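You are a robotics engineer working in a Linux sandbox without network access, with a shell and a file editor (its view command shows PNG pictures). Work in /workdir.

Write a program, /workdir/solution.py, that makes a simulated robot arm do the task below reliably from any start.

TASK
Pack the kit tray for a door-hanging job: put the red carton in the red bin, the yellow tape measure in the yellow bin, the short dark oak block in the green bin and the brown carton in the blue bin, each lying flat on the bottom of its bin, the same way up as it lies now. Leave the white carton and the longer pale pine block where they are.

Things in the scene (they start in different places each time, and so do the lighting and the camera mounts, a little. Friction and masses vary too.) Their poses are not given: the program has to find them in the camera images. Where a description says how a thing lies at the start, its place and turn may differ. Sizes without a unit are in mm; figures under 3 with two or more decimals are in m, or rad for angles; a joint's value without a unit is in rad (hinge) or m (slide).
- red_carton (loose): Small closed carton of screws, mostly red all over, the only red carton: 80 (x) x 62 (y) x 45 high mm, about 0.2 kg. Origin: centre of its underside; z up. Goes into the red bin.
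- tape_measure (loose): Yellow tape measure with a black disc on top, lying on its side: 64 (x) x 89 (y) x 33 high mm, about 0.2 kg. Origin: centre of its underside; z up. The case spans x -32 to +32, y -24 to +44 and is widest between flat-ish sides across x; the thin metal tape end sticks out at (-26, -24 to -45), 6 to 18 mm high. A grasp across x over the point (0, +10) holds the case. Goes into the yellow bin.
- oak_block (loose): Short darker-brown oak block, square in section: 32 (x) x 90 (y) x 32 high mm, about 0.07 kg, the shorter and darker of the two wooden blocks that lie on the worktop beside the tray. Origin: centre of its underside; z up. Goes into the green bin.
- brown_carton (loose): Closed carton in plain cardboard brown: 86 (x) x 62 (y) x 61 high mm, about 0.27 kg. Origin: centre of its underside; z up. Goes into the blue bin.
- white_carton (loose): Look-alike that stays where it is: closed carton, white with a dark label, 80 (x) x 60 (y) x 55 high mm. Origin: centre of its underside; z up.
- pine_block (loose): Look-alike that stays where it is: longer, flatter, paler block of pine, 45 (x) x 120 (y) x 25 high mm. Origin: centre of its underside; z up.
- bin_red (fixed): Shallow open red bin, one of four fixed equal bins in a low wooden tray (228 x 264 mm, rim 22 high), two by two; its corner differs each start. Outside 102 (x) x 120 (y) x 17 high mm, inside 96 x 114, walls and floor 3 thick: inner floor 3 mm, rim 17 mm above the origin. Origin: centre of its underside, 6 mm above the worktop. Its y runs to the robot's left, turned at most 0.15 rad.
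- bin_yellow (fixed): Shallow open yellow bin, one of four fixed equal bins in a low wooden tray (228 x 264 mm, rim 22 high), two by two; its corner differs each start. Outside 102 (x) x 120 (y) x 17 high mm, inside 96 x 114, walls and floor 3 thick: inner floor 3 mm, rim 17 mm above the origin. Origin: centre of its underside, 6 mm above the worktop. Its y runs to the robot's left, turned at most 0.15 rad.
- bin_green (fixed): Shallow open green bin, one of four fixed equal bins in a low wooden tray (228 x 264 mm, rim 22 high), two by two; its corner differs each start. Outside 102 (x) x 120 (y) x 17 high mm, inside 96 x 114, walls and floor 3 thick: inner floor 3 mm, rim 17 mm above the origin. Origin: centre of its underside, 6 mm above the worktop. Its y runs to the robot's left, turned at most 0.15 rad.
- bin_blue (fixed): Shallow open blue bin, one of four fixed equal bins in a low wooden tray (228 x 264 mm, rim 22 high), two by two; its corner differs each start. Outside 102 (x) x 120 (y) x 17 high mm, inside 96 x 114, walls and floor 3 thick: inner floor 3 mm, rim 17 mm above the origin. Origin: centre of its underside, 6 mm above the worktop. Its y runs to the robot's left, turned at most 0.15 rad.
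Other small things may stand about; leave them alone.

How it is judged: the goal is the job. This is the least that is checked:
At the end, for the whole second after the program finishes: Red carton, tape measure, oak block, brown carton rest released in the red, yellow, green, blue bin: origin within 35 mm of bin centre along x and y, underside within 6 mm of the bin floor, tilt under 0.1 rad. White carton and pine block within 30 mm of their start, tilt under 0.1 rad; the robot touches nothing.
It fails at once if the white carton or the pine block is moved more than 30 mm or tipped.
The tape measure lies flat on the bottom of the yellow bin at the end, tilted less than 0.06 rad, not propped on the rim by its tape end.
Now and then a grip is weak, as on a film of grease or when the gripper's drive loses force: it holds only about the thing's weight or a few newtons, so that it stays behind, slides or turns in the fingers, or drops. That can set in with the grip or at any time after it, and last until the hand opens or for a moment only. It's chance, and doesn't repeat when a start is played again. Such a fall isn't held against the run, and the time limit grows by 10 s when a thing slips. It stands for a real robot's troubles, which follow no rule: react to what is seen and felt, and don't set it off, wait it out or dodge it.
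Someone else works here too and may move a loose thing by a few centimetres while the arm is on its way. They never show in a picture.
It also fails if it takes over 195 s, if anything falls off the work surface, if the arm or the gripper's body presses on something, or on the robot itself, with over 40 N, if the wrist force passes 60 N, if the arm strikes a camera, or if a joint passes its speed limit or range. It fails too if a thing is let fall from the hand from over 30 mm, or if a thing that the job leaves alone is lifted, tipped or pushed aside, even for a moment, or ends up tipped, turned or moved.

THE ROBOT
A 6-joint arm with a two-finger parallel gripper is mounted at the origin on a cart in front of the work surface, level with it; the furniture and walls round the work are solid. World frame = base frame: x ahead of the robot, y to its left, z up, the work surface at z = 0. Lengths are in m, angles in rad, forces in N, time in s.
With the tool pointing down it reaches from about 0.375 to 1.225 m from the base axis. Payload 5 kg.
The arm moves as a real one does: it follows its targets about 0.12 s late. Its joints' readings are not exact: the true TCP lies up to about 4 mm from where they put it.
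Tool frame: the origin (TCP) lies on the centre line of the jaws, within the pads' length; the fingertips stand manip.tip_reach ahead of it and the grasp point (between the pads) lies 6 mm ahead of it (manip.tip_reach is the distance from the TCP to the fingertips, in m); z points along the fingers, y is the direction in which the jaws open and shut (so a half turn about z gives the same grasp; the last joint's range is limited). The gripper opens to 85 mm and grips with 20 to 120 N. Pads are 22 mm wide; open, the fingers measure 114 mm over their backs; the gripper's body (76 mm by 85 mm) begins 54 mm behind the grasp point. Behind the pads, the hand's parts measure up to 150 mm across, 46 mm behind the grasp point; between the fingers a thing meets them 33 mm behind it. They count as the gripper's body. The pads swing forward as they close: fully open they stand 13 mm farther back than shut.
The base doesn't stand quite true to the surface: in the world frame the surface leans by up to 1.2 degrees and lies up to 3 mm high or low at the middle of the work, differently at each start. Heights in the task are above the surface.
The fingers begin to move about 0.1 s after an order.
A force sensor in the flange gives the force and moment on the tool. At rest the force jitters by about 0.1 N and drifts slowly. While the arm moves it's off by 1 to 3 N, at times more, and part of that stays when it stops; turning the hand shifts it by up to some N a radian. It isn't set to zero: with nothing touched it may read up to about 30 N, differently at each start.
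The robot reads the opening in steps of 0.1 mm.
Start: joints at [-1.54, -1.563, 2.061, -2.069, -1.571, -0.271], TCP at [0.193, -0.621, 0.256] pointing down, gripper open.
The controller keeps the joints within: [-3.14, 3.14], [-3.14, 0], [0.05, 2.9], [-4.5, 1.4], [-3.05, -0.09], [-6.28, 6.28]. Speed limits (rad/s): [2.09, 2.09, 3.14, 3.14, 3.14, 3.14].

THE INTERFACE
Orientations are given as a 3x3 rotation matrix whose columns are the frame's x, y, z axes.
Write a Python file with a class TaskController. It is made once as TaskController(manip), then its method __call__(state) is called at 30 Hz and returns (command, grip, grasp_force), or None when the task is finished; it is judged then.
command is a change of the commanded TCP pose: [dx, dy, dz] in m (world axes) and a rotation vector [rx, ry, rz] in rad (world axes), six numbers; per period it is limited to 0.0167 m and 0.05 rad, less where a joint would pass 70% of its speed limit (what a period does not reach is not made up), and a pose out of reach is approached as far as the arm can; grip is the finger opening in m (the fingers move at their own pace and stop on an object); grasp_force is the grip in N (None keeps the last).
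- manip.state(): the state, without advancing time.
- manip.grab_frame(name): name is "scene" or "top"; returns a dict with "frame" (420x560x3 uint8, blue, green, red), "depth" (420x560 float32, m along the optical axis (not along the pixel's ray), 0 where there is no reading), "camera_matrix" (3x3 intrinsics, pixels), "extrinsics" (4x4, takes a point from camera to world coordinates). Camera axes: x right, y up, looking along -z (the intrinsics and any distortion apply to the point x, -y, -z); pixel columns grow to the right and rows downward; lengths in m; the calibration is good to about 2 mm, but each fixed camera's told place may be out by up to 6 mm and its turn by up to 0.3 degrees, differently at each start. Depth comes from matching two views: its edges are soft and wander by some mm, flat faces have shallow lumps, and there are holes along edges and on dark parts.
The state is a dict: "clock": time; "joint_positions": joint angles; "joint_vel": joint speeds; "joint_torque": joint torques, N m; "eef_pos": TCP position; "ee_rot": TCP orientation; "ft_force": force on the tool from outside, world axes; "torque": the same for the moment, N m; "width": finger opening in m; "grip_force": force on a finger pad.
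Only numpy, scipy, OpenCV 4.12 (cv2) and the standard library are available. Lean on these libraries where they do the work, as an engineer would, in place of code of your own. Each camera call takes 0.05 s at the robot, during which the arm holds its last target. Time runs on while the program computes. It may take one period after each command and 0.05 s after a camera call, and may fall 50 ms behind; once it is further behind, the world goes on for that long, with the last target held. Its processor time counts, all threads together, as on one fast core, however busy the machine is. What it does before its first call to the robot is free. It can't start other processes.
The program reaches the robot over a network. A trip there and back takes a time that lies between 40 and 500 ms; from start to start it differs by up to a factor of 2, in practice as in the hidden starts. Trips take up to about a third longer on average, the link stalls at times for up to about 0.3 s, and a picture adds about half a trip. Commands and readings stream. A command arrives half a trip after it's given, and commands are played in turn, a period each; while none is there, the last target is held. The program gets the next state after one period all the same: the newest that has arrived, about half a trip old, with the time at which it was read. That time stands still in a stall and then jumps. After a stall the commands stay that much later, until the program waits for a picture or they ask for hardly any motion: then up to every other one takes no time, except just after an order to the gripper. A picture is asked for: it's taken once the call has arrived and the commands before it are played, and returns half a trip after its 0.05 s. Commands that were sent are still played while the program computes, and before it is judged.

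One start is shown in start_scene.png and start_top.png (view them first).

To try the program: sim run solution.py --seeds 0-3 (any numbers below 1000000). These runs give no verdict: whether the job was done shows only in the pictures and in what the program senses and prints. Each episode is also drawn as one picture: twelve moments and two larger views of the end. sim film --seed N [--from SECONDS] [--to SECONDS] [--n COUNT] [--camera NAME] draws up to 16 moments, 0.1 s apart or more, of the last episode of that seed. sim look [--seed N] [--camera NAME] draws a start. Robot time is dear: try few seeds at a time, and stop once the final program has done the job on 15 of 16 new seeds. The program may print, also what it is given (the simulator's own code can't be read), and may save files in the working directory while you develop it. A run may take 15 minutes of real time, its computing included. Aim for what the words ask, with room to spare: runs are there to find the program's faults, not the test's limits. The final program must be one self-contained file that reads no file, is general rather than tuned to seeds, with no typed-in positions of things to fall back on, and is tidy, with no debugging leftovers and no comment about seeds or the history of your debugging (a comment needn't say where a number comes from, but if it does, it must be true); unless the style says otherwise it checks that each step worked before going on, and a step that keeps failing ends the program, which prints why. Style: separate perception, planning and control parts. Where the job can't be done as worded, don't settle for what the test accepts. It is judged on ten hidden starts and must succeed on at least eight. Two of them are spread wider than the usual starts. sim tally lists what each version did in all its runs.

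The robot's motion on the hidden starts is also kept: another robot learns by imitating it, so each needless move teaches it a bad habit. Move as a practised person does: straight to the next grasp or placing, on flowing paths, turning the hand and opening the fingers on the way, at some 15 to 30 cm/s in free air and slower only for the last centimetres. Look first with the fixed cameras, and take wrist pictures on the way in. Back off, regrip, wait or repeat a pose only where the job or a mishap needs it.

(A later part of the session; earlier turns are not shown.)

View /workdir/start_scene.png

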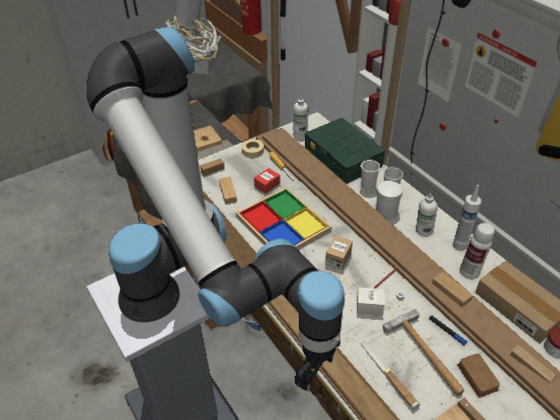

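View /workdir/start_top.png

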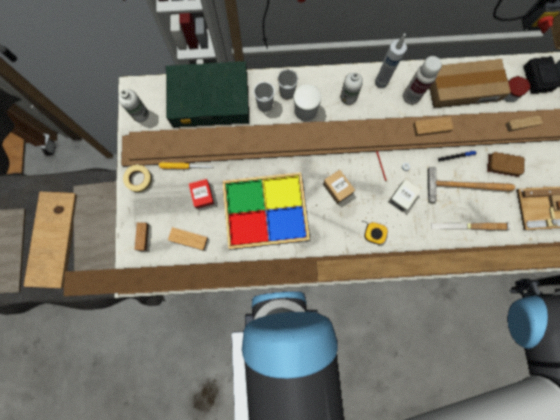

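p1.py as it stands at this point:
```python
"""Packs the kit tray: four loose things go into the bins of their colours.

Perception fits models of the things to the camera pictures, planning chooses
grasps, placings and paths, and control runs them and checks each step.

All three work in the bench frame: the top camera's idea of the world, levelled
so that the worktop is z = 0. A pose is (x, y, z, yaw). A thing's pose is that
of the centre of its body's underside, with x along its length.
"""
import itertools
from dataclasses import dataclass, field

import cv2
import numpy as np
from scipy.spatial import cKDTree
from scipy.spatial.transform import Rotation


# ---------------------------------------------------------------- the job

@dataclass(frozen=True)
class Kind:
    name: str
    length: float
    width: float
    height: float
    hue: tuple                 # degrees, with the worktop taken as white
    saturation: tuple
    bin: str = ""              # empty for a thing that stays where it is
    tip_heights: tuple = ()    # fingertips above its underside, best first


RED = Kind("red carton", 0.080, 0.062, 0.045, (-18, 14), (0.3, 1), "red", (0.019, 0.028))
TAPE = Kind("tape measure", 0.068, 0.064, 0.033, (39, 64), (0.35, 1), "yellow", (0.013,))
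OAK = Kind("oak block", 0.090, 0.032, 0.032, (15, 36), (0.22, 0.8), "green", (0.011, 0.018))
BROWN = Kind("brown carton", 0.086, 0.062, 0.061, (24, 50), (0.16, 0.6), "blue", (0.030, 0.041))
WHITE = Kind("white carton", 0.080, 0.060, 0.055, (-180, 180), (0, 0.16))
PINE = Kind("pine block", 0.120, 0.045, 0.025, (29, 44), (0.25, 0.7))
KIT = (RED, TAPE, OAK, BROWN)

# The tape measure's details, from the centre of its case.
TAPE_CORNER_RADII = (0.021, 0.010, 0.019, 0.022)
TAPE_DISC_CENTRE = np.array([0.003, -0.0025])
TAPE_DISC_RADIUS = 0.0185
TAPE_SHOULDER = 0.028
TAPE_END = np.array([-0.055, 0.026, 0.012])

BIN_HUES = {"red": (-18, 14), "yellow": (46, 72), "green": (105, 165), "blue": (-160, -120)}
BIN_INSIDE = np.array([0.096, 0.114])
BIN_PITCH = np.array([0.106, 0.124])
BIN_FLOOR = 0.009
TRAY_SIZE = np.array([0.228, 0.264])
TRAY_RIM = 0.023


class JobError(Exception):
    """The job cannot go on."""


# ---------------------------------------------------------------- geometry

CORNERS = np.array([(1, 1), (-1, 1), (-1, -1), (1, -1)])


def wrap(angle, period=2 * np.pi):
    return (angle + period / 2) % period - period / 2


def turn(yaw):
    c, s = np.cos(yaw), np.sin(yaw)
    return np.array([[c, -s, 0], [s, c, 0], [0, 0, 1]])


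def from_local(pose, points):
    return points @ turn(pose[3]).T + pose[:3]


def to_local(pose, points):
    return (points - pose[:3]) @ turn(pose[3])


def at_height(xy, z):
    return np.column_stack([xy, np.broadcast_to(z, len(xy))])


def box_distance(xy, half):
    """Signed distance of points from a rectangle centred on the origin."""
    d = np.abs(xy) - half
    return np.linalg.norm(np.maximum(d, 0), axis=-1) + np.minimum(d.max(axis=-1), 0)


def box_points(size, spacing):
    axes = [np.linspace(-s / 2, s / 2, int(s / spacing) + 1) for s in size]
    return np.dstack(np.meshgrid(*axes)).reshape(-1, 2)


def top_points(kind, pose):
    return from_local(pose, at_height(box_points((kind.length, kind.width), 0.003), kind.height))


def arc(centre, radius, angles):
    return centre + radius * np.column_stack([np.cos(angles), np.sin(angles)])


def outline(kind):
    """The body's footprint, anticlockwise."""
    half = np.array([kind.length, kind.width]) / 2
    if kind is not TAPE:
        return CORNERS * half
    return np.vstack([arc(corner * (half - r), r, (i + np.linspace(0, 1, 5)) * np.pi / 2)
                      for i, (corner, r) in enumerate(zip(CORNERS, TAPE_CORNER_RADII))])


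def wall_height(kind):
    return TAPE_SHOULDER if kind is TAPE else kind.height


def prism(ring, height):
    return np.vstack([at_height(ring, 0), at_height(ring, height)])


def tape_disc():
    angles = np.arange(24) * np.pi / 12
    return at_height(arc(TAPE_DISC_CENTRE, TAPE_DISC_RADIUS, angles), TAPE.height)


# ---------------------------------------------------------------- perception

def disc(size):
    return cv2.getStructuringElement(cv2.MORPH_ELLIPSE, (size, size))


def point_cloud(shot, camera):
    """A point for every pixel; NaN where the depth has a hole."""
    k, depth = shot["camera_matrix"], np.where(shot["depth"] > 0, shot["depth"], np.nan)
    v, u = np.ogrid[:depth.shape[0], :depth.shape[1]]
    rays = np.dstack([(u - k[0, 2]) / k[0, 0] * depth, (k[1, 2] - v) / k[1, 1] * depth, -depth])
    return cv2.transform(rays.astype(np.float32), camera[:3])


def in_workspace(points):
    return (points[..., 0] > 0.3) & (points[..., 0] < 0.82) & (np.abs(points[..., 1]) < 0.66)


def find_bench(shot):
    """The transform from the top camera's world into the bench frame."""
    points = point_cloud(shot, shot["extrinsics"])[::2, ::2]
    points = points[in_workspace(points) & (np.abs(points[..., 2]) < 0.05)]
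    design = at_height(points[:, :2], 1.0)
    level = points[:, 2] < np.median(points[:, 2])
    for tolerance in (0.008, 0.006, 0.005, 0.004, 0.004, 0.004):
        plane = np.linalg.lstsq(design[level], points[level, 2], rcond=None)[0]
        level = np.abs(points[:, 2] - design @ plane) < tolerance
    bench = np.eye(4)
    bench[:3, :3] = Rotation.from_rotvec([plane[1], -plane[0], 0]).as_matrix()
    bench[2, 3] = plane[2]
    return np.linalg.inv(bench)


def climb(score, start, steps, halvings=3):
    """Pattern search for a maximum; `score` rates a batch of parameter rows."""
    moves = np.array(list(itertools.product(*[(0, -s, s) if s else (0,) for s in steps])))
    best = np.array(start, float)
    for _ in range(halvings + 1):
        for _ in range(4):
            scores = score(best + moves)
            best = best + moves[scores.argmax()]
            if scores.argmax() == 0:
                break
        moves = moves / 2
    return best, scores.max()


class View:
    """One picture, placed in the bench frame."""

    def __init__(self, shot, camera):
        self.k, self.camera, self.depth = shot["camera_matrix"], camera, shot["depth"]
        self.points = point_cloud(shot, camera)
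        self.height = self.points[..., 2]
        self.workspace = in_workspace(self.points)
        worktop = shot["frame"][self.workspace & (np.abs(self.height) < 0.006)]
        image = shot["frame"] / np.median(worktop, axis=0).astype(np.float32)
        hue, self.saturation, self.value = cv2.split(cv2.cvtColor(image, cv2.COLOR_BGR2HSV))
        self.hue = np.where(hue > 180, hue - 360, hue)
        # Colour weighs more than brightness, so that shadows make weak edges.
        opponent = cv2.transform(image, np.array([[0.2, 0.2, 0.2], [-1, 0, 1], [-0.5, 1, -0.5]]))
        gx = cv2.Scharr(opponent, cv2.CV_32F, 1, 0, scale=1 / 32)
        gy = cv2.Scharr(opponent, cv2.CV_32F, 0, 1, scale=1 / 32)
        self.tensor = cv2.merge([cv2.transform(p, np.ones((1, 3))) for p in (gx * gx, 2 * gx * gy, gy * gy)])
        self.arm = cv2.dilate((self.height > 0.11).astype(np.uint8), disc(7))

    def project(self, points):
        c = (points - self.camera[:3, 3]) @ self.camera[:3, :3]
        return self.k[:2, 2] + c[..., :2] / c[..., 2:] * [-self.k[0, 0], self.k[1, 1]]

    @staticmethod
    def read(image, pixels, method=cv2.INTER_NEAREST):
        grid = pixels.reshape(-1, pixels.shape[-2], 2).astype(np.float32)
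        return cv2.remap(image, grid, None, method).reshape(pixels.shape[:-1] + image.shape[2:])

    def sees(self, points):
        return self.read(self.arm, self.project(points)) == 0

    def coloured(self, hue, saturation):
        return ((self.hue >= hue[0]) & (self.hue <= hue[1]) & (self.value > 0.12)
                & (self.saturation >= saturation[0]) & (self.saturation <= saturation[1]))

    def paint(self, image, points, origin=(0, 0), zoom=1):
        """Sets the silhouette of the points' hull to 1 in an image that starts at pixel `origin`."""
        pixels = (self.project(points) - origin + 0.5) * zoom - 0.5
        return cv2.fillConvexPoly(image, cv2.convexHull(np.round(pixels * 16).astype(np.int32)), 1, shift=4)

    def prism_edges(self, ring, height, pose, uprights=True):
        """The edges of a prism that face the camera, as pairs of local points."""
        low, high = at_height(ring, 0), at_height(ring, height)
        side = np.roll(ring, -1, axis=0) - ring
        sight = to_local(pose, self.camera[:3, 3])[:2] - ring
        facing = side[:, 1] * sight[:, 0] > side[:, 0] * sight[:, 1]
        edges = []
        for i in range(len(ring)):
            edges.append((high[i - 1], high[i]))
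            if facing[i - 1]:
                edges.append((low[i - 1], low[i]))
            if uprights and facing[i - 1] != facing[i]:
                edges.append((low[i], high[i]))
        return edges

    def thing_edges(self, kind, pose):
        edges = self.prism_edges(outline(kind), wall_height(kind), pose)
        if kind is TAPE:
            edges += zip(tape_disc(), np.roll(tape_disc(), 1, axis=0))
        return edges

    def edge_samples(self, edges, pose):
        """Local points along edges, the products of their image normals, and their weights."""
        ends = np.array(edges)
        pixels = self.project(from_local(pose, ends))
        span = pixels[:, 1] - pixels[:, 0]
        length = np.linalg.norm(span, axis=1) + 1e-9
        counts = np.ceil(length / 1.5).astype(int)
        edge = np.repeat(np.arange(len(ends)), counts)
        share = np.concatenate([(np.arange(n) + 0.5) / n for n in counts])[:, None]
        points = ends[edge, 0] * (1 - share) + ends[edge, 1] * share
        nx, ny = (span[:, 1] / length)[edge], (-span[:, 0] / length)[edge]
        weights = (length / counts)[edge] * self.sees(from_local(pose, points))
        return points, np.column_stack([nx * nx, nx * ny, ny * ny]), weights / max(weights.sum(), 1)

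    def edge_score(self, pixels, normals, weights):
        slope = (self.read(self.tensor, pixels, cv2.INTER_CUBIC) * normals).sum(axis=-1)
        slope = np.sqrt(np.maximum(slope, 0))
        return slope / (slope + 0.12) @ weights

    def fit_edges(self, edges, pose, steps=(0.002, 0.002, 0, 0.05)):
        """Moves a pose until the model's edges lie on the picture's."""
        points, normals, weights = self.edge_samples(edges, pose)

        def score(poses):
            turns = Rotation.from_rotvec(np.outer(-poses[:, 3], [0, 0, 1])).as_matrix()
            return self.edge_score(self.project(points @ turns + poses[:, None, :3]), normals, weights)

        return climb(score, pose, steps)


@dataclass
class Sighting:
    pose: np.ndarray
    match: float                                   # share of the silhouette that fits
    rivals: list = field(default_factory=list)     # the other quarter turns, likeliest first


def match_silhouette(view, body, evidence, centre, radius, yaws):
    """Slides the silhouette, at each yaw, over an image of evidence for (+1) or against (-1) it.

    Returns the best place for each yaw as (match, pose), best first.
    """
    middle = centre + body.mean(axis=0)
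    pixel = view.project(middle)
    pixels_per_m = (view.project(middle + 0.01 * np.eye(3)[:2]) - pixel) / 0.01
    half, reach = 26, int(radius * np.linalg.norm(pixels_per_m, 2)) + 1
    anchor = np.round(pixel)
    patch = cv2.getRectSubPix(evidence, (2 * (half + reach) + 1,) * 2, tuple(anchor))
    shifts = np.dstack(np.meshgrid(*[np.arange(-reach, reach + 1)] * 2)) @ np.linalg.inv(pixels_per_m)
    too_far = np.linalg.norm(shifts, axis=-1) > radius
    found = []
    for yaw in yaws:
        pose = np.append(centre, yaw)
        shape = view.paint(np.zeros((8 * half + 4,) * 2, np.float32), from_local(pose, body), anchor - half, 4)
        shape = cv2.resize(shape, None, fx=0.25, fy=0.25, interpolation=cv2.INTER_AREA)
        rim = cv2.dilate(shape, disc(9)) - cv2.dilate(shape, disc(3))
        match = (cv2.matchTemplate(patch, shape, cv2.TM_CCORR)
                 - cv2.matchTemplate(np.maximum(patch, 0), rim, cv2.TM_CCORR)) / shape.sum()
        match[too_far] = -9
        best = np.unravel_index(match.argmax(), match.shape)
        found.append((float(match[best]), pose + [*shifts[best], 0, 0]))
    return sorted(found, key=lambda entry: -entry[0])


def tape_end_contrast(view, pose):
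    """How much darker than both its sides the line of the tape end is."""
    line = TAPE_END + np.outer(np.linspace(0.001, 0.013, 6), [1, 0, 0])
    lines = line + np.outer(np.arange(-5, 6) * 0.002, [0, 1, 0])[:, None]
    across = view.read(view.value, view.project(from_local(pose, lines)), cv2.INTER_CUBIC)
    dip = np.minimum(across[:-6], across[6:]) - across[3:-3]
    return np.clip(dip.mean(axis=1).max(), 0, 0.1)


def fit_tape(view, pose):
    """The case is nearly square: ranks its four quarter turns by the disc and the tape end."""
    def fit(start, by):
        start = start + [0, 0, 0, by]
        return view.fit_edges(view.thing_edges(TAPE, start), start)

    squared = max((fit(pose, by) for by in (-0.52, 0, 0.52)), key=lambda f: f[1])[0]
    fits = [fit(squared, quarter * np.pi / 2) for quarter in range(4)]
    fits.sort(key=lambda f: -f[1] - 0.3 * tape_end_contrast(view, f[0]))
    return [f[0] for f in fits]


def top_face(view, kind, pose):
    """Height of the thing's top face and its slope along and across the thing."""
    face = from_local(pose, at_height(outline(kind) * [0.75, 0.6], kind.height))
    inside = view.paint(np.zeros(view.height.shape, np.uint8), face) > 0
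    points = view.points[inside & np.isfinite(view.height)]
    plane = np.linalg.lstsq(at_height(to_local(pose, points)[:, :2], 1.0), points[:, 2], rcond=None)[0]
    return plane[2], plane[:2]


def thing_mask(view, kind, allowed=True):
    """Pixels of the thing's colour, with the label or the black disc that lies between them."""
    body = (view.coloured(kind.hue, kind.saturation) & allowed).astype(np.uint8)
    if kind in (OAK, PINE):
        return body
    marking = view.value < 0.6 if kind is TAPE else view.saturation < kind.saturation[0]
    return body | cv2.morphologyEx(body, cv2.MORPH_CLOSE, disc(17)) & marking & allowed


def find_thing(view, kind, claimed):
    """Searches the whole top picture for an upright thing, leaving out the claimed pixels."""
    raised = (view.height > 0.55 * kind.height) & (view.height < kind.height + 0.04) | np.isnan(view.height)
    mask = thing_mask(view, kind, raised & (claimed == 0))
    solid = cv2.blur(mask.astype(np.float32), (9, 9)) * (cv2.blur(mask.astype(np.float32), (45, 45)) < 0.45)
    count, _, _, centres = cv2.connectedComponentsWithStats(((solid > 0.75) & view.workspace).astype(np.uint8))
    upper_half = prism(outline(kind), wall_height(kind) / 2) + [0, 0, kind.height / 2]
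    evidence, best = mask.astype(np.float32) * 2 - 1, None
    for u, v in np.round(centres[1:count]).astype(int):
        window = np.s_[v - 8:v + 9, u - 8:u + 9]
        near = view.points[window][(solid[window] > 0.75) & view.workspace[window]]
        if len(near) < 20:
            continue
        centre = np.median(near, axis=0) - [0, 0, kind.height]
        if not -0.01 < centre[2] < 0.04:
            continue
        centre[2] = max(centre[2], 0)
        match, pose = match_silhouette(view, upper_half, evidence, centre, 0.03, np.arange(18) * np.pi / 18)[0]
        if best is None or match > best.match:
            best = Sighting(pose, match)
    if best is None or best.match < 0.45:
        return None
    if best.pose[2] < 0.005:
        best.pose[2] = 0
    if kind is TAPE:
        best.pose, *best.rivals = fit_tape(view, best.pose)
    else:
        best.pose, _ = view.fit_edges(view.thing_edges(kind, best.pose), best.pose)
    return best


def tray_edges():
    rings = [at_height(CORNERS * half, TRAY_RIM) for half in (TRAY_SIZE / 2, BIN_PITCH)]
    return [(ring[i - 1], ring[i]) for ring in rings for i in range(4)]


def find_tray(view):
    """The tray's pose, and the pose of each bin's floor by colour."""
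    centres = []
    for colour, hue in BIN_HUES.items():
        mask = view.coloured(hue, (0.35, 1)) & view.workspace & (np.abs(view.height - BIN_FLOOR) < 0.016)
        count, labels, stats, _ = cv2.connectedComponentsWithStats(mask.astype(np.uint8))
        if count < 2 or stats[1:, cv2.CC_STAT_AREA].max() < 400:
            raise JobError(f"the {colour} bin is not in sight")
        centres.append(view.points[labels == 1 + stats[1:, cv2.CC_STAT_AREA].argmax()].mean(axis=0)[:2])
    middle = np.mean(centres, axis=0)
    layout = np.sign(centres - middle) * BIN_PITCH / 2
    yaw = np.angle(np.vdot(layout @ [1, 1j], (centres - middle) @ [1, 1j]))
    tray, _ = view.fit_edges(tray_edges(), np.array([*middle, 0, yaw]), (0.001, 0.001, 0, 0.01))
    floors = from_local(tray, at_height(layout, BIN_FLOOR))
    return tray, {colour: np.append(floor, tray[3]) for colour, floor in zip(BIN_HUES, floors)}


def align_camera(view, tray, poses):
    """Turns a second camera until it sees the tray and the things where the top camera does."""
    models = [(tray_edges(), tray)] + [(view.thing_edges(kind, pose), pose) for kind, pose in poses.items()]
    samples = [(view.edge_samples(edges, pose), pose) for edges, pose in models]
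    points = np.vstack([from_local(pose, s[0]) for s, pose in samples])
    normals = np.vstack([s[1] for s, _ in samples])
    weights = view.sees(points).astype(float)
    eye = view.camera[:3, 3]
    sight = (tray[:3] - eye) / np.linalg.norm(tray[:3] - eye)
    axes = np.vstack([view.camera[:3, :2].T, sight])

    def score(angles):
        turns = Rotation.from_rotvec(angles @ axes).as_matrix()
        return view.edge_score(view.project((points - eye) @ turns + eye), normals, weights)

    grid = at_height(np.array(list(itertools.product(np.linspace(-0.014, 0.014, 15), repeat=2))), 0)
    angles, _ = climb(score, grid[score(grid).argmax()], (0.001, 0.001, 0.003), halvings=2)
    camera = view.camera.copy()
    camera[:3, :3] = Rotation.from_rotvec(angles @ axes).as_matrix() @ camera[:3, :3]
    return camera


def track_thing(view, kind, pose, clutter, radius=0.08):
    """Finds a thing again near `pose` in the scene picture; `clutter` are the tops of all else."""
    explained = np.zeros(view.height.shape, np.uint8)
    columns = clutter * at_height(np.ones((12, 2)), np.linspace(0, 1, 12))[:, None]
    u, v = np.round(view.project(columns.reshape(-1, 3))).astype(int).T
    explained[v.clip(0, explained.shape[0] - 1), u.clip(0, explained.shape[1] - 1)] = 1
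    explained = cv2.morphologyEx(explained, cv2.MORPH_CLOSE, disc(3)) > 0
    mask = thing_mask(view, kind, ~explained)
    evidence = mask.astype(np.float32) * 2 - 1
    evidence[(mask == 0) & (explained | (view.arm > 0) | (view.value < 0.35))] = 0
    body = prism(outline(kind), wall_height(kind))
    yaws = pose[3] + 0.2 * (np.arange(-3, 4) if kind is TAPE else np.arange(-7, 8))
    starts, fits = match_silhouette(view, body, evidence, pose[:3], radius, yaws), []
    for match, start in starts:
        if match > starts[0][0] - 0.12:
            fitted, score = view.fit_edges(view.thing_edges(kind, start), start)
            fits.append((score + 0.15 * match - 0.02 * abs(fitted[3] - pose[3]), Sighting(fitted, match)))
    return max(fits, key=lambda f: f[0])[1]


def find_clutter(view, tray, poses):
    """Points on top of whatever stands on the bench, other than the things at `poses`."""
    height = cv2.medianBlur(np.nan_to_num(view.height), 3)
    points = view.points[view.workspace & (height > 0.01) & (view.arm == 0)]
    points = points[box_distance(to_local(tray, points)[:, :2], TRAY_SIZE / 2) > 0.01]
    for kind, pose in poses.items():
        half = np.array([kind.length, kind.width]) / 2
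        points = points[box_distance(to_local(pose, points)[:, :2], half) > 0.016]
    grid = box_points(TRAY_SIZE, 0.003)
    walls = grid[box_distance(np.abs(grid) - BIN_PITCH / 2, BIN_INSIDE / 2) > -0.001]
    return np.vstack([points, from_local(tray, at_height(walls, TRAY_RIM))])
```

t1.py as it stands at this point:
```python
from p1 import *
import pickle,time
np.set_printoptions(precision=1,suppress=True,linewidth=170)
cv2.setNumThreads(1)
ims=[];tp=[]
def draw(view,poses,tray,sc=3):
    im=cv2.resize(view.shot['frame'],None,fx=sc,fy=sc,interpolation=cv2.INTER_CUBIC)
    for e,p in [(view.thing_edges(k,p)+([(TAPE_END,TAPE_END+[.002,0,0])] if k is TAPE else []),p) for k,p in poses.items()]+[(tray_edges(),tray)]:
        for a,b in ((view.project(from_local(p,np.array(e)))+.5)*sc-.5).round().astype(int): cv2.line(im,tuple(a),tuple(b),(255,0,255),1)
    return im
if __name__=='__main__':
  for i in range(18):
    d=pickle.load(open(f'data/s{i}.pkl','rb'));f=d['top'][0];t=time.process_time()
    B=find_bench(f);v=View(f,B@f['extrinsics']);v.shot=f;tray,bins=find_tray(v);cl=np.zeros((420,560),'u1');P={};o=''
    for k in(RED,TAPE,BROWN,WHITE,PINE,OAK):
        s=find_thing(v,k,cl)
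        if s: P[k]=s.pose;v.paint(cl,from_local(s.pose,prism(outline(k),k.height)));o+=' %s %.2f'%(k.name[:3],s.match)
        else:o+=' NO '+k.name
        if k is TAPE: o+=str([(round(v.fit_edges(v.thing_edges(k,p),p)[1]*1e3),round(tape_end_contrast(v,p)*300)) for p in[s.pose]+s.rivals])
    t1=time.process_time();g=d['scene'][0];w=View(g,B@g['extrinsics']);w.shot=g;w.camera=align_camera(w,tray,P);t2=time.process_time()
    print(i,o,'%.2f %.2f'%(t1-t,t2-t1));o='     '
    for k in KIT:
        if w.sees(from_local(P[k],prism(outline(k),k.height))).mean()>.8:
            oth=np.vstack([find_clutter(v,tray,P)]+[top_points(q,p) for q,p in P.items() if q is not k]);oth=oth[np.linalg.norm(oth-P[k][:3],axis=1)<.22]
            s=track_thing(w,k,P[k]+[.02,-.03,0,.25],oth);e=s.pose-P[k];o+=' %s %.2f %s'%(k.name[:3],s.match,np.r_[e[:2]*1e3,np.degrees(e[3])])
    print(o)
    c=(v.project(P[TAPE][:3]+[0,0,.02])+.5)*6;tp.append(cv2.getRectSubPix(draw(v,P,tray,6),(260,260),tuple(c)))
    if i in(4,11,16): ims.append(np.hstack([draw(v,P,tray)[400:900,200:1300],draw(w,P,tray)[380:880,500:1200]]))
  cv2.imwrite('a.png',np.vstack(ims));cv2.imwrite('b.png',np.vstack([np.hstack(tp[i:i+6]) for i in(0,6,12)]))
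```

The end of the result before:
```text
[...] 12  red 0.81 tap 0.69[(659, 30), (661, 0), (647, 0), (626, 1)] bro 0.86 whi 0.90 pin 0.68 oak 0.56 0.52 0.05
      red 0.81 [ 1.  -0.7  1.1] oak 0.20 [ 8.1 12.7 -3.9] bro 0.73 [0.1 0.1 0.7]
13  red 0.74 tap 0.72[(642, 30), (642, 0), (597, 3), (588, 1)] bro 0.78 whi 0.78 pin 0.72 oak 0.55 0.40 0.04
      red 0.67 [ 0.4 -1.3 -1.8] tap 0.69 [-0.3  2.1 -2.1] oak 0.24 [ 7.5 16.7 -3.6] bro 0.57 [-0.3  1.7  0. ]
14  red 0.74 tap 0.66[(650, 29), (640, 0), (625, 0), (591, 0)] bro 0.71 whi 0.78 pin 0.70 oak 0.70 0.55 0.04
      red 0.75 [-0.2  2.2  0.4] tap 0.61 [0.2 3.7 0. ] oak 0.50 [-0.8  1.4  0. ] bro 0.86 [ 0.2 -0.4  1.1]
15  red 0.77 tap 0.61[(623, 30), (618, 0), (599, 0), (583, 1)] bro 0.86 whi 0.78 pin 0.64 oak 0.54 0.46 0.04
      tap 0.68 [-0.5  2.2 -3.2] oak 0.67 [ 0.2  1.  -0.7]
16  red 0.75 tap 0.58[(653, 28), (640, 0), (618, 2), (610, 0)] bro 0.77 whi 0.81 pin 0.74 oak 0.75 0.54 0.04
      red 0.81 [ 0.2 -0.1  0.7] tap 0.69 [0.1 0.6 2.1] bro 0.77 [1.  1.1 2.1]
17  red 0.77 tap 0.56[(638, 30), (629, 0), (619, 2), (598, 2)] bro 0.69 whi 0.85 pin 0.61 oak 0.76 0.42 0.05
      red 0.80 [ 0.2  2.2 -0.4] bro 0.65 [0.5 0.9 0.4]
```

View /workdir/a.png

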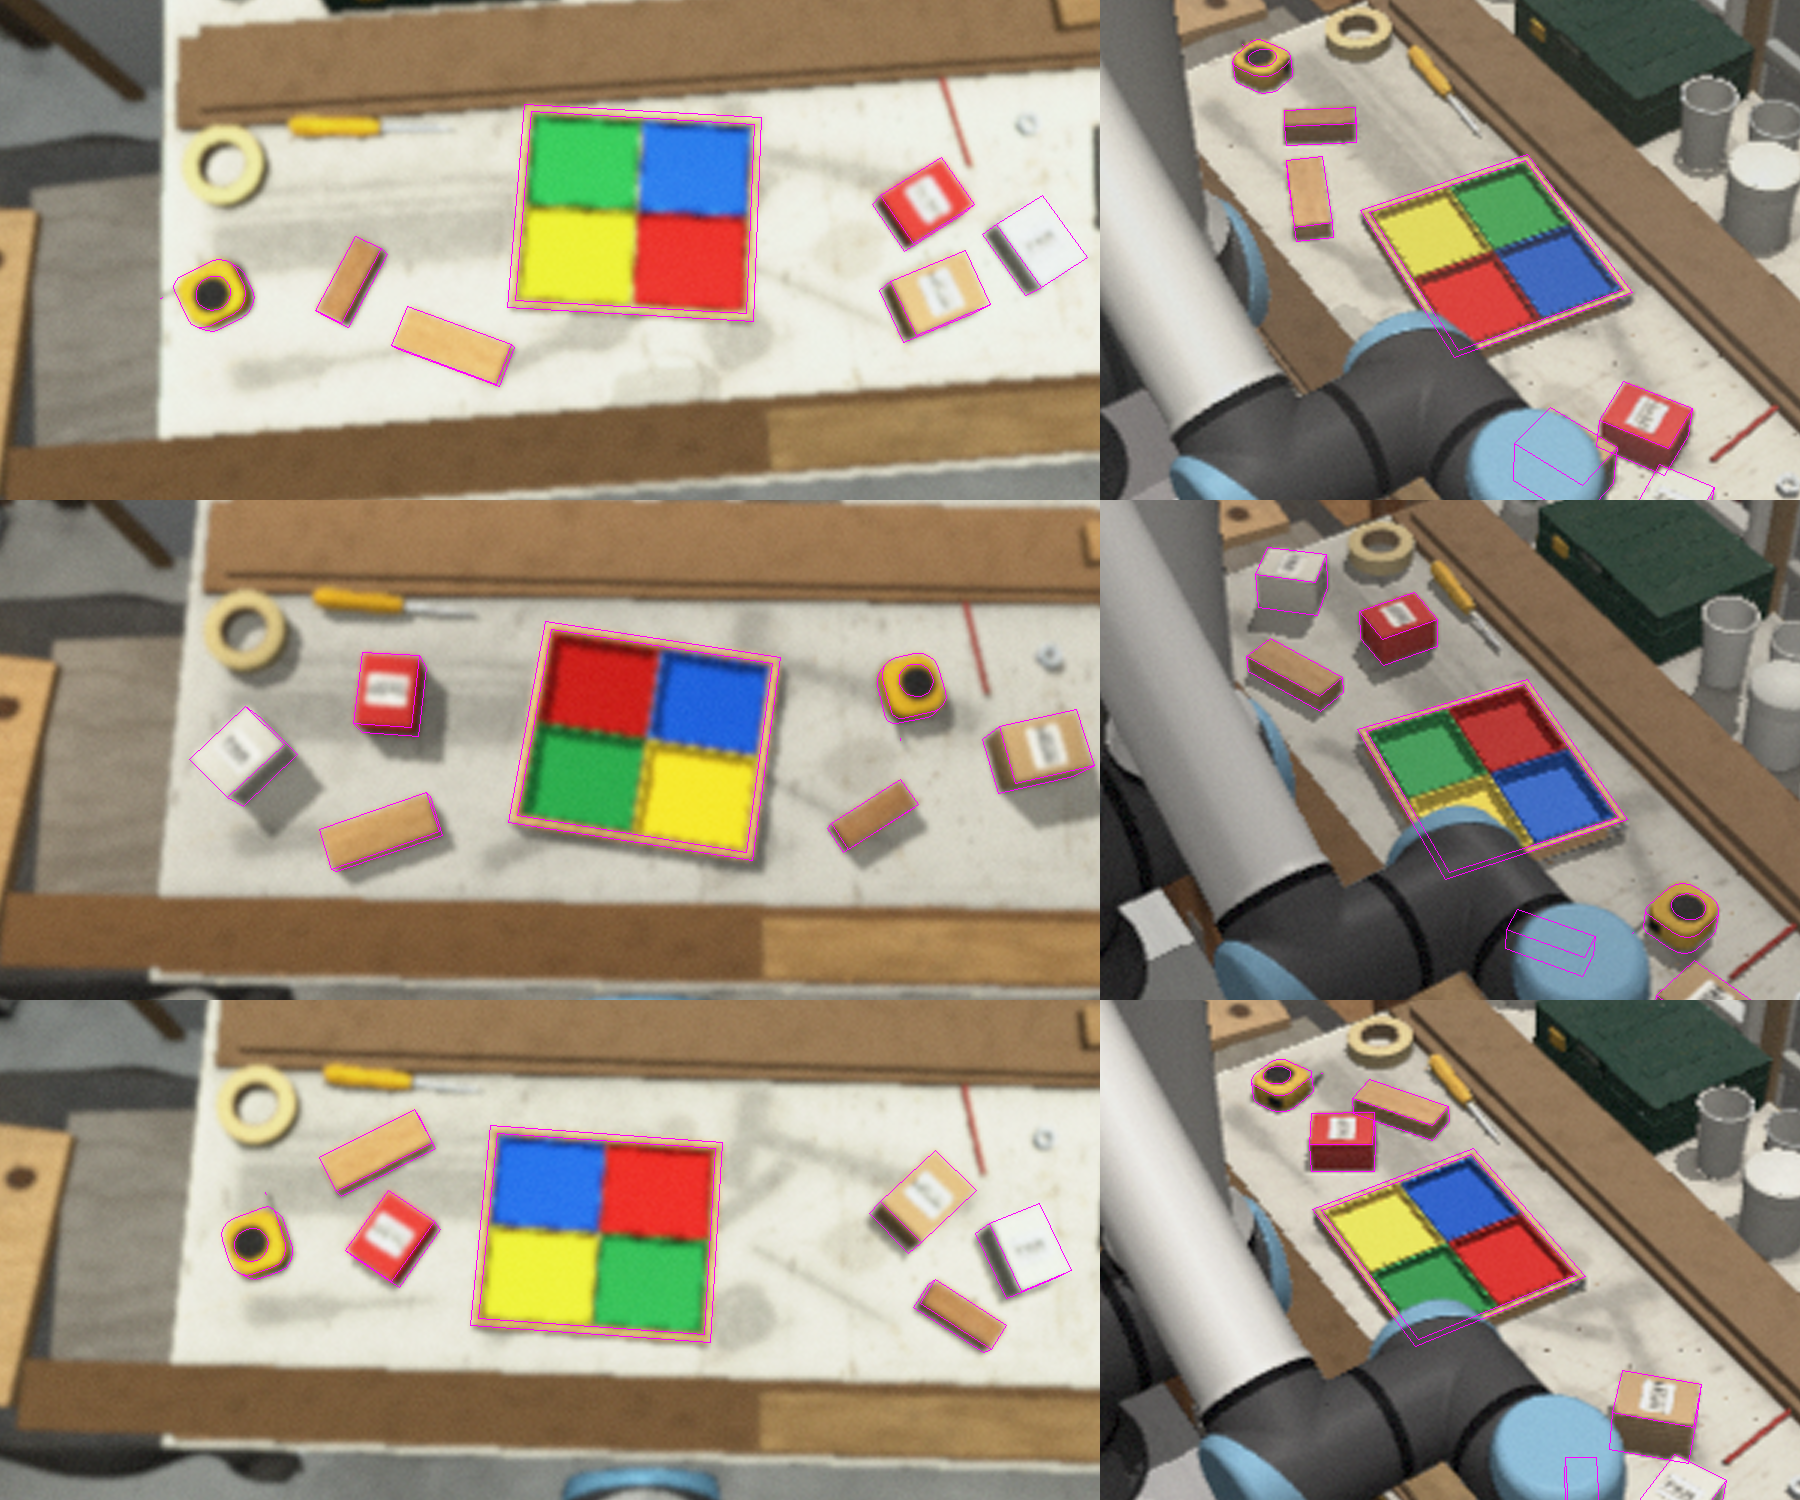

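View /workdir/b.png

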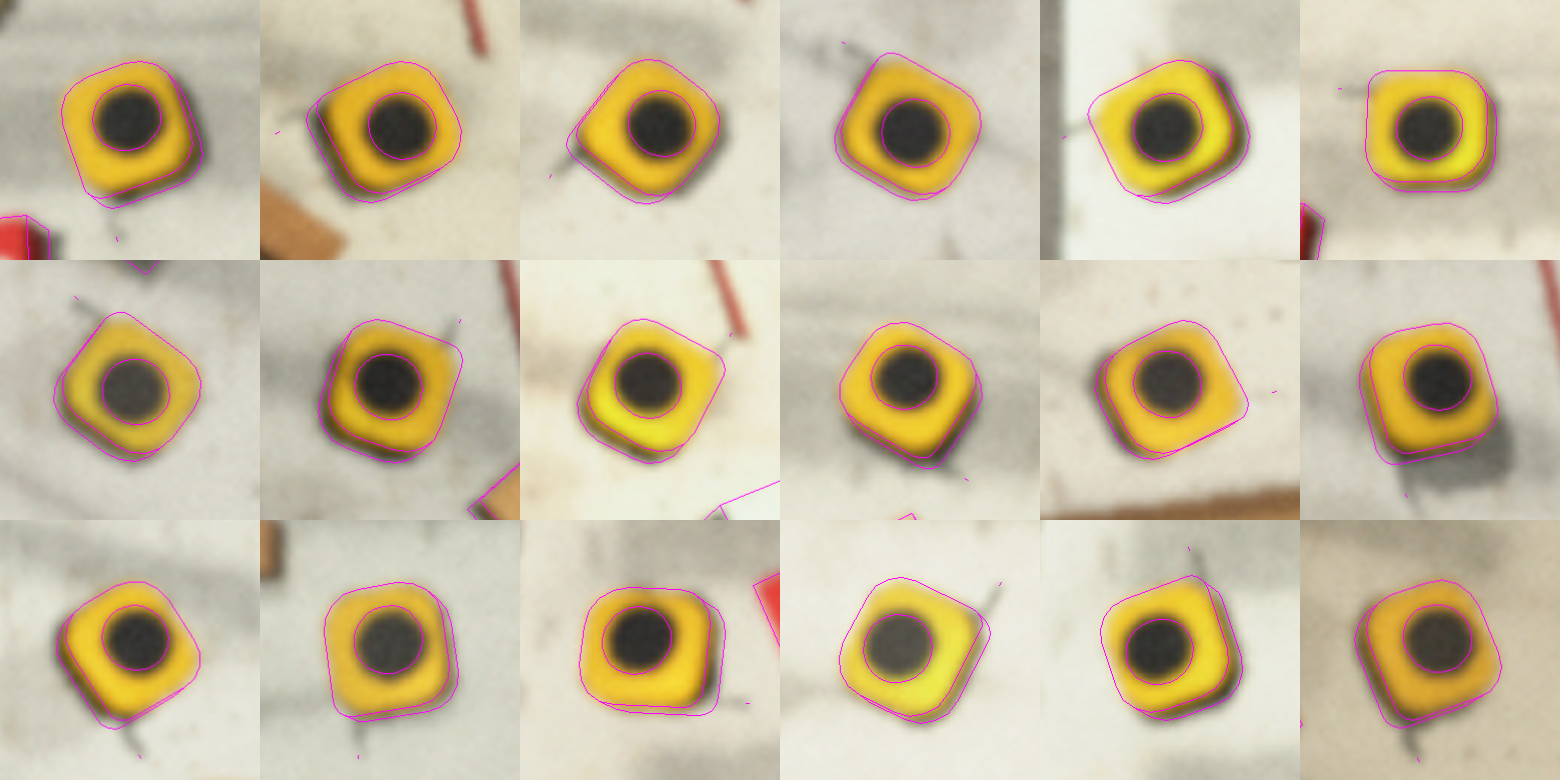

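```bash
cd /workdir; cat > t2.py <<'E'
from t1 import *
import p1
D=[];ims=[]
for i in range(18):
    d=pickle.load(open(f'data/s{i}.pkl','rb'));f=d['top'][0]
    B=find_bench(f);v=View(f,B@f['extrinsics']);v.shot=f;tray,bins=find_tray(v);cl=np.zeros((420,560),'u1');P={}
    for k in(RED,TAPE,BROWN,WHITE,PINE,OAK):
        s=find_thing(v,k,cl);P[k]=s.pose;v.paint(cl,from_local(s.pose,prism(outline(k),k.height)))
    g=d['scene'][0];w=View(g,B@g['extrinsics']);w.shot=g;w.camera=align_camera(w,tray,P)
    D.append([v,P[TAPE]])
    if w.sees(from_local(P[TAPE],prism(outline(TAPE),.03))).all():D.append([w,P[TAPE]])
    if i in(0,1,2,6,7,12,13):
        r=[]
        for x in(v,w):
            c=tuple(x.project(P[OAK][:3]+[0,0,.016]).round());m=thing_mask(x,OAK)*255
            for im in(x.shot['frame'],np.dstack([m]*3),cv2.applyColorMap(np.clip(x.hue*4,0,255).astype('u1'),cv2.COLORMAP_TURBO),cv2.applyColorMap(np.clip(x.saturation*400,0,255).astype('u1'),cv2.COLORMAP_TURBO)): r.append(cv2.resize(cv2.getRectSubPix(im,(50,50),c),None,fx=4,fy=4,interpolation=0))
        ims.append(np.hstack(r))
cv2.imwrite('a.png',np.vstack(ims))
def ev(x):
    p1.TAPE_CORNER_RADII=x[:4];p1.TAPE_DISC_CENTRE=x[4:6];p1.TAPE_DISC_RADIUS=x[6];p1.TAPE_SHOULDER=x[7]
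    return np.mean([v.fit_edges(v.thing_edges(TAPE,p),p)[1] for v,p in D])
x=np.r_[TAPE_CORNER_RADII,TAPE_DISC_CENTRE,TAPE_DISC_RADIUS,TAPE_SHOULDER];b=ev(x);print(b)
for it in range(6):
    for j in range(8):
        for sg in(-1,1):
            y=x.copy();y[j]+=sg*(.002 if j<4 else .0005);e=ev(y)
            if e>b:x,b=y,e;break
print(x*1e3,b)
E
OPENBLAS_NUM_THREADS=1 python3 t2.py
```

View /workdir/a.png

```text
0.6432015619035841
[23.  22.  27.  26.   0.  -3.5 18.5 27.5] 0.6676320857892143
```

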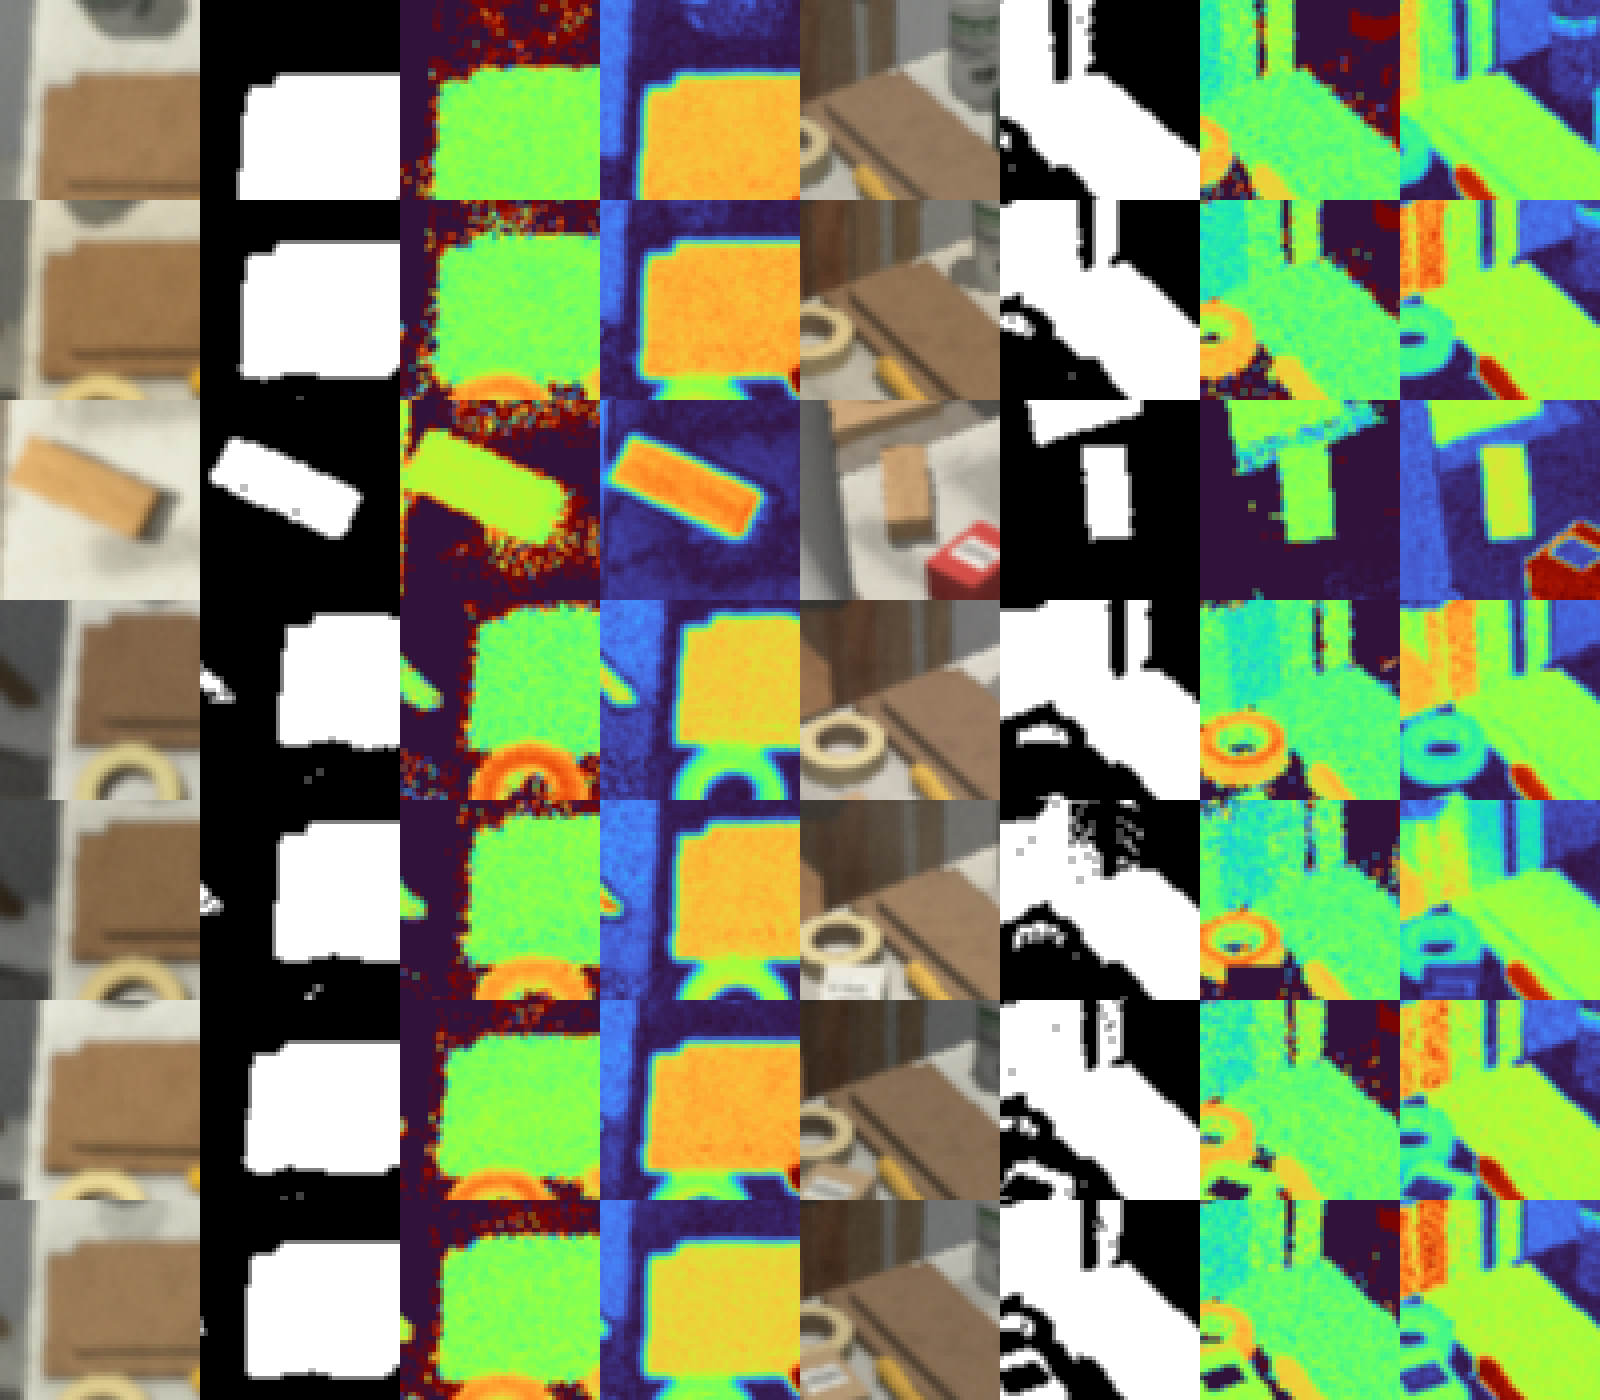

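```bash
cd /workdir; python3 - <<'E'
s=open('p1.py').read()
a=s.index("def find_thing");b=s.index("def tray_edges")
s=s[:a]+'''def likeness(view, kind, pose, edge_score):
    """How well a fitted model explains the picture: its colour inside, not round it, and its edges."""
    body = prism(outline(kind), wall_height(kind))
    shape = view.paint(np.zeros(view.height.shape, np.uint8), from_local(pose, body))
    inside, rim = cv2.erode(shape, disc(3)) > 0, cv2.dilate(shape, disc(7)) > cv2.dilate(shape, disc(3))
    mask = thing_mask(view, kind)
    spill = np.mean(mask[rim] & (view.height[rim] > pose[2] + 0.5 * kind.height))
    height_error = abs(top_face(view, kind, pose)[0] - kind.height - pose[2])
    return (mask[inside].mean() + edge_score) / 2 - spill - 25 * max(height_error - 0.004, 0)


def find_thing(view, kind, tray, claimed):
    """Searches the whole top picture for an upright thing, leaving out the claimed pixels."""
    in_tray = view.paint(np.zeros_like(claimed), from_local(tray, prism(CORNERS * TRAY_SIZE / 2, TRAY_RIM)))
    lowest = np.where(in_tray, max(TRAY_RIM + 0.002, 0.7 * kind.height), 0.45 * kind.height)
    highest = kind.height + np.where(cv2.dilate(in_tray, np.ones((41, 41))), 0.04, 0.012)
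    mask = thing_mask(view, kind, ~(view.height < lowest) & ~(view.height > highest) & (claimed == 0))
    evidence = mask.astype(np.float32) * 2 - 1
    solid = (cv2.blur(evidence, (7, 7)) > 0.6) & view.workspace
    count, labels, stats, _ = cv2.connectedComponentsWithStats(solid.astype(np.uint8))
    upper_half = prism(outline(kind), wall_height(kind) / 2) + [0, 0, kind.height / 2]
    best = None
    for label in range(1, count):
        if not 25 < stats[label, cv2.CC_STAT_AREA] < 1500:
            continue
        centre = np.median(view.points[labels == label], axis=0) - [0, 0, kind.height]
        on_tray = box_distance(to_local(tray, centre)[:2], TRAY_SIZE / 2) < kind.length / 2
        centre[2] = max(centre[2], 0) if on_tray else 0
        _, pose = match_silhouette(view, upper_half, evidence, centre, 0.05, np.arange(16) * np.pi / 16)[0]
        pose, edge_score = view.fit_edges(view.thing_edges(kind, pose), pose)
        match = likeness(view, kind, pose, edge_score)
        DBG.append((kind.name,match,edge_score,pose))
        if match > (best.match if best else 0.5):
            best = Sighting(pose, match)
    if best and kind is TAPE:
        best.pose, *best.rivals = fit_tape(view, best.pose)
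    return best


'''+s[b:]+"DBG=[]\n"
s=s.replace('''    return np.vstack([arc(corner * (half - r)''','''    return np.vstack([arc(corner * (half - TAPE_INSET - r)''').replace("TAPE_SHOULDER = 0.028","TAPE_SHOULDER = 0.028\nTAPE_INSET = 0.0015")
open('p1.py','w').write(s)
s=open('t1.py').read()
s=s.replace("find_thing(v,k,cl)","find_thing(v,k,tray,cl);o+=' '+'/'.join('%.2f'%x[1] for x in sorted(DBG,key=lambda x:-x[1])[:2]);DBG.clear()").replace("o+=' %s %.2f'%(k.name[:3],s.match)\n        else","o+=k.name[:3]\n        else")
open('t1.py','w').write(s)
s=open('t2.py').read()
s=s.replace("(v,k,cl)","(v,k,tray,cl)").replace("=x[7]","=x[7];p1.TAPE_INSET=x[8]").replace("TAPE_SHOULDER]","TAPE_SHOULDER,TAPE_INSET]").replace("range(8)","range(8,-1,-1)")
open('t2.py','w').write(s)
E
export OPENBLAS_NUM_THREADS=1; python3 t1.py; python3 t2.py
```

```text
0  0.80red 0.82tap[(665, 12), (669, 1), (640, 0), (624, 1)] 0.71bro 0.67whi 0.75pin 0.71oak 0.31 0.06
      red 0.81 [-0.3  3.1  1.1] tap 0.75 [1.  3.3 3.6]
1  0.79red 0.81tap[(665, 20), (673, 0), (648, 0), (627, 0)] 0.72/-0.01bro 0.67whi 0.76pin 0.73oak 0.42 0.05
      red 0.82 [1.4 3.7 1.8] tap 0.86 [ 1.6  0.2 -7.2] bro 0.62 [0.  4.5 0.7]
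2  0.81red 0.81tap[(672, 30), (677, 0), (654, 0), (629, 2)] 0.72/-0.39bro 0.69whi 0.75/-0.03pin 0.76oak 0.47 0.05
      red 0.81 [0.4 0.5 0.7] bro 0.75 [ 0.5  0.2 -0.7]
3  0.80red 0.81/0.11tap[(699, 25), (688, 0), (659, 0), (635, 0)] 0.72/-0.22bro 0.69whi 0.73pin 0.71oak 0.38 0.05
      oak 0.60 [ 0.5 -0.6 -0.7] bro 0.59 [-0.1  0.8  0. ]
4  0.79red 0.78/0.02tap[(661, 10), (658, 0), (632, 0), (606, 0)] 0.73/-0.11bro 0.66whi 0.77/0.39pin 0.73oak 0.88 0.05
      red 0.80 [ 0.9 -1.4  0.4] tap 0.78 [-0.2  5.6 -1.4] oak 0.63 [-0.4  3.4 -0.4]
5  0.79red 0.80tap[(666, 23), (654, 2), (628, 1), (609, 0)] 0.74bro 0.71whi 0.76pin 0.73oak 0.29 0.05
      red 0.80 [-0.1  0.6 -1.1] tap 0.77 [ 0.1 -0.2  0. ] oak 0.70 [ 0.3 -0.3 -1.1] bro 0.78 [1.2 1.7 0.7]
6  0.81red 0.77tap[(650, 30), (643, 2), (615, 1), (601, 0)] 0.71/-0.64bro 0.65whi 0.74pin 0.73oak 0.31 0.05
      red 0.69 [-0.7 -0.2  0.4] bro 0.80 [ 0.5  0.6 -0.4]
7  0.80red 0.82tap[(684, 30), (668, 0), (651, 3), (634, 0)] 0.72/-0.06bro 0.66whi 0.76pin 0.71oak 0.42 0.05
      red 0.75 [ 0.2  0.9 -0.4] tap 0.80 [1.1 1.4 1.4] oak 0.51 [1.1 1.  0. ]
8  0.80red 0.83tap[(668, 21), (650, 0), (630, 1), (613, 0)] 0.74/-0.14bro 0.66whi 0.76pin 0.75oak 0.35 0.04
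      tap 0.68 [ 1.   2.1 -0.7] oak 0.66 [0.6 0.5 0.4] bro 0.64 [-0.1  0.8  0.7]
9  0.79red 0.83tap[(672, 19), (676, 0), (655, 5), (630, 0)] 0.71/-0.03bro 0.68whi 0.76pin 0.72oak 0.36 0.04
      red 0.83 [-0.8  1.8  1.4] tap 0.87 [0.7 2.9 1.4]
10  0.79red 0.84tap[(679, 7), (668, 0), (640, 0), (637, 0)] 0.72/-0.07bro 0.65whi 0.76pin 0.70oak 0.44 0.04
      oak 0.60 [0.2 0.4 0.4] bro 0.82 [0.6 1.  0. ]
11  0.80red 0.82tap[(662, 9), (663, 0), (645, 0), (629, 0)] 0.72bro 0.67whi 0.76pin 0.74oak 0.24 0.04
      red 0.82 [-0.   1.1 -0.7] tap 0.82 [ 1.2  1.2 -0. ] bro 0.72 [ 0.6  0.3 -1.1]
12  0.80red 0.83tap[(678, 30), (676, 0), (663, 0), (644, 0)] 0.73/-0.07bro 0.66whi 0.77/0.00pin 0.75oak 0.64 0.05
      red 0.81 [ 1.  -0.4  1.4] oak 0.66 [1.  0.3 0.4] bro 0.77 [0.7 0.8 0.7]
13  0.79red 0.83tap[(670, 30), (665, 0), (629, 0), (613, 1)] 0.70/-0.07bro 0.66whi 0.76/0.10pin 0.71oak 0.59 0.05
      red 0.65 [ 0.4 -1.3  0. ] tap 0.80 [-0.3  1.8  1.8] oak 0.66 [-0.2  2.2  0. ] bro 0.61 [0.2 2.9 0. ]
14  0.79red 0.81tap[(670, 27), (665, 2), (638, 0), (616, 0)] 0.73/-0.44bro 0.66whi 0.72pin 0.75oak 0.28 0.05
      red 0.74 [-0.2  2.2  0.4] tap 0.71 [-0.5  3.2  2.9] oak 0.49 [-1.   1.4  0. ] bro 0.86 [-0.  -0.7  0.7]
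15  0.78red 0.81tap[(642, 30), (636, 0), (616, 0), (596, 2)] 0.71bro 0.68whi 0.72/0.29pin 0.69oak 0.30 0.04
      tap 0.79 [ 0.1  1.8 -0.7] oak 0.67 [ 0.2  1.1 -0.4]
16  0.80red 0.79tap[(669, 26), (660, 0), (631, 2), (629, 0)] 0.73/-0.11bro 0.66whi 0.74/-0.05pin 0.73oak 0.38 0.04
      red 0.82 [ 0.4 -0.4  0.7] tap 0.79 [-0.2 -0.4 -1.4] bro 0.77 [1.5 0.9 1.8]
17  0.78red 0.81tap[(654, 30), (644, 0), (635, 3), (618, 2)] 0.70/-0.15bro 0.67whi 0.74/-0.05pin 0.71oak 0.42 0.04
      red 0.80 [ 0.5  2.7 -0.7] bro 0.61 [0.3 1.2 0. ]
0.6586240490375413
[19.  20.  21.  20.   0.  -3.5 18.5 28.   1.5] 0.671511854826583
```

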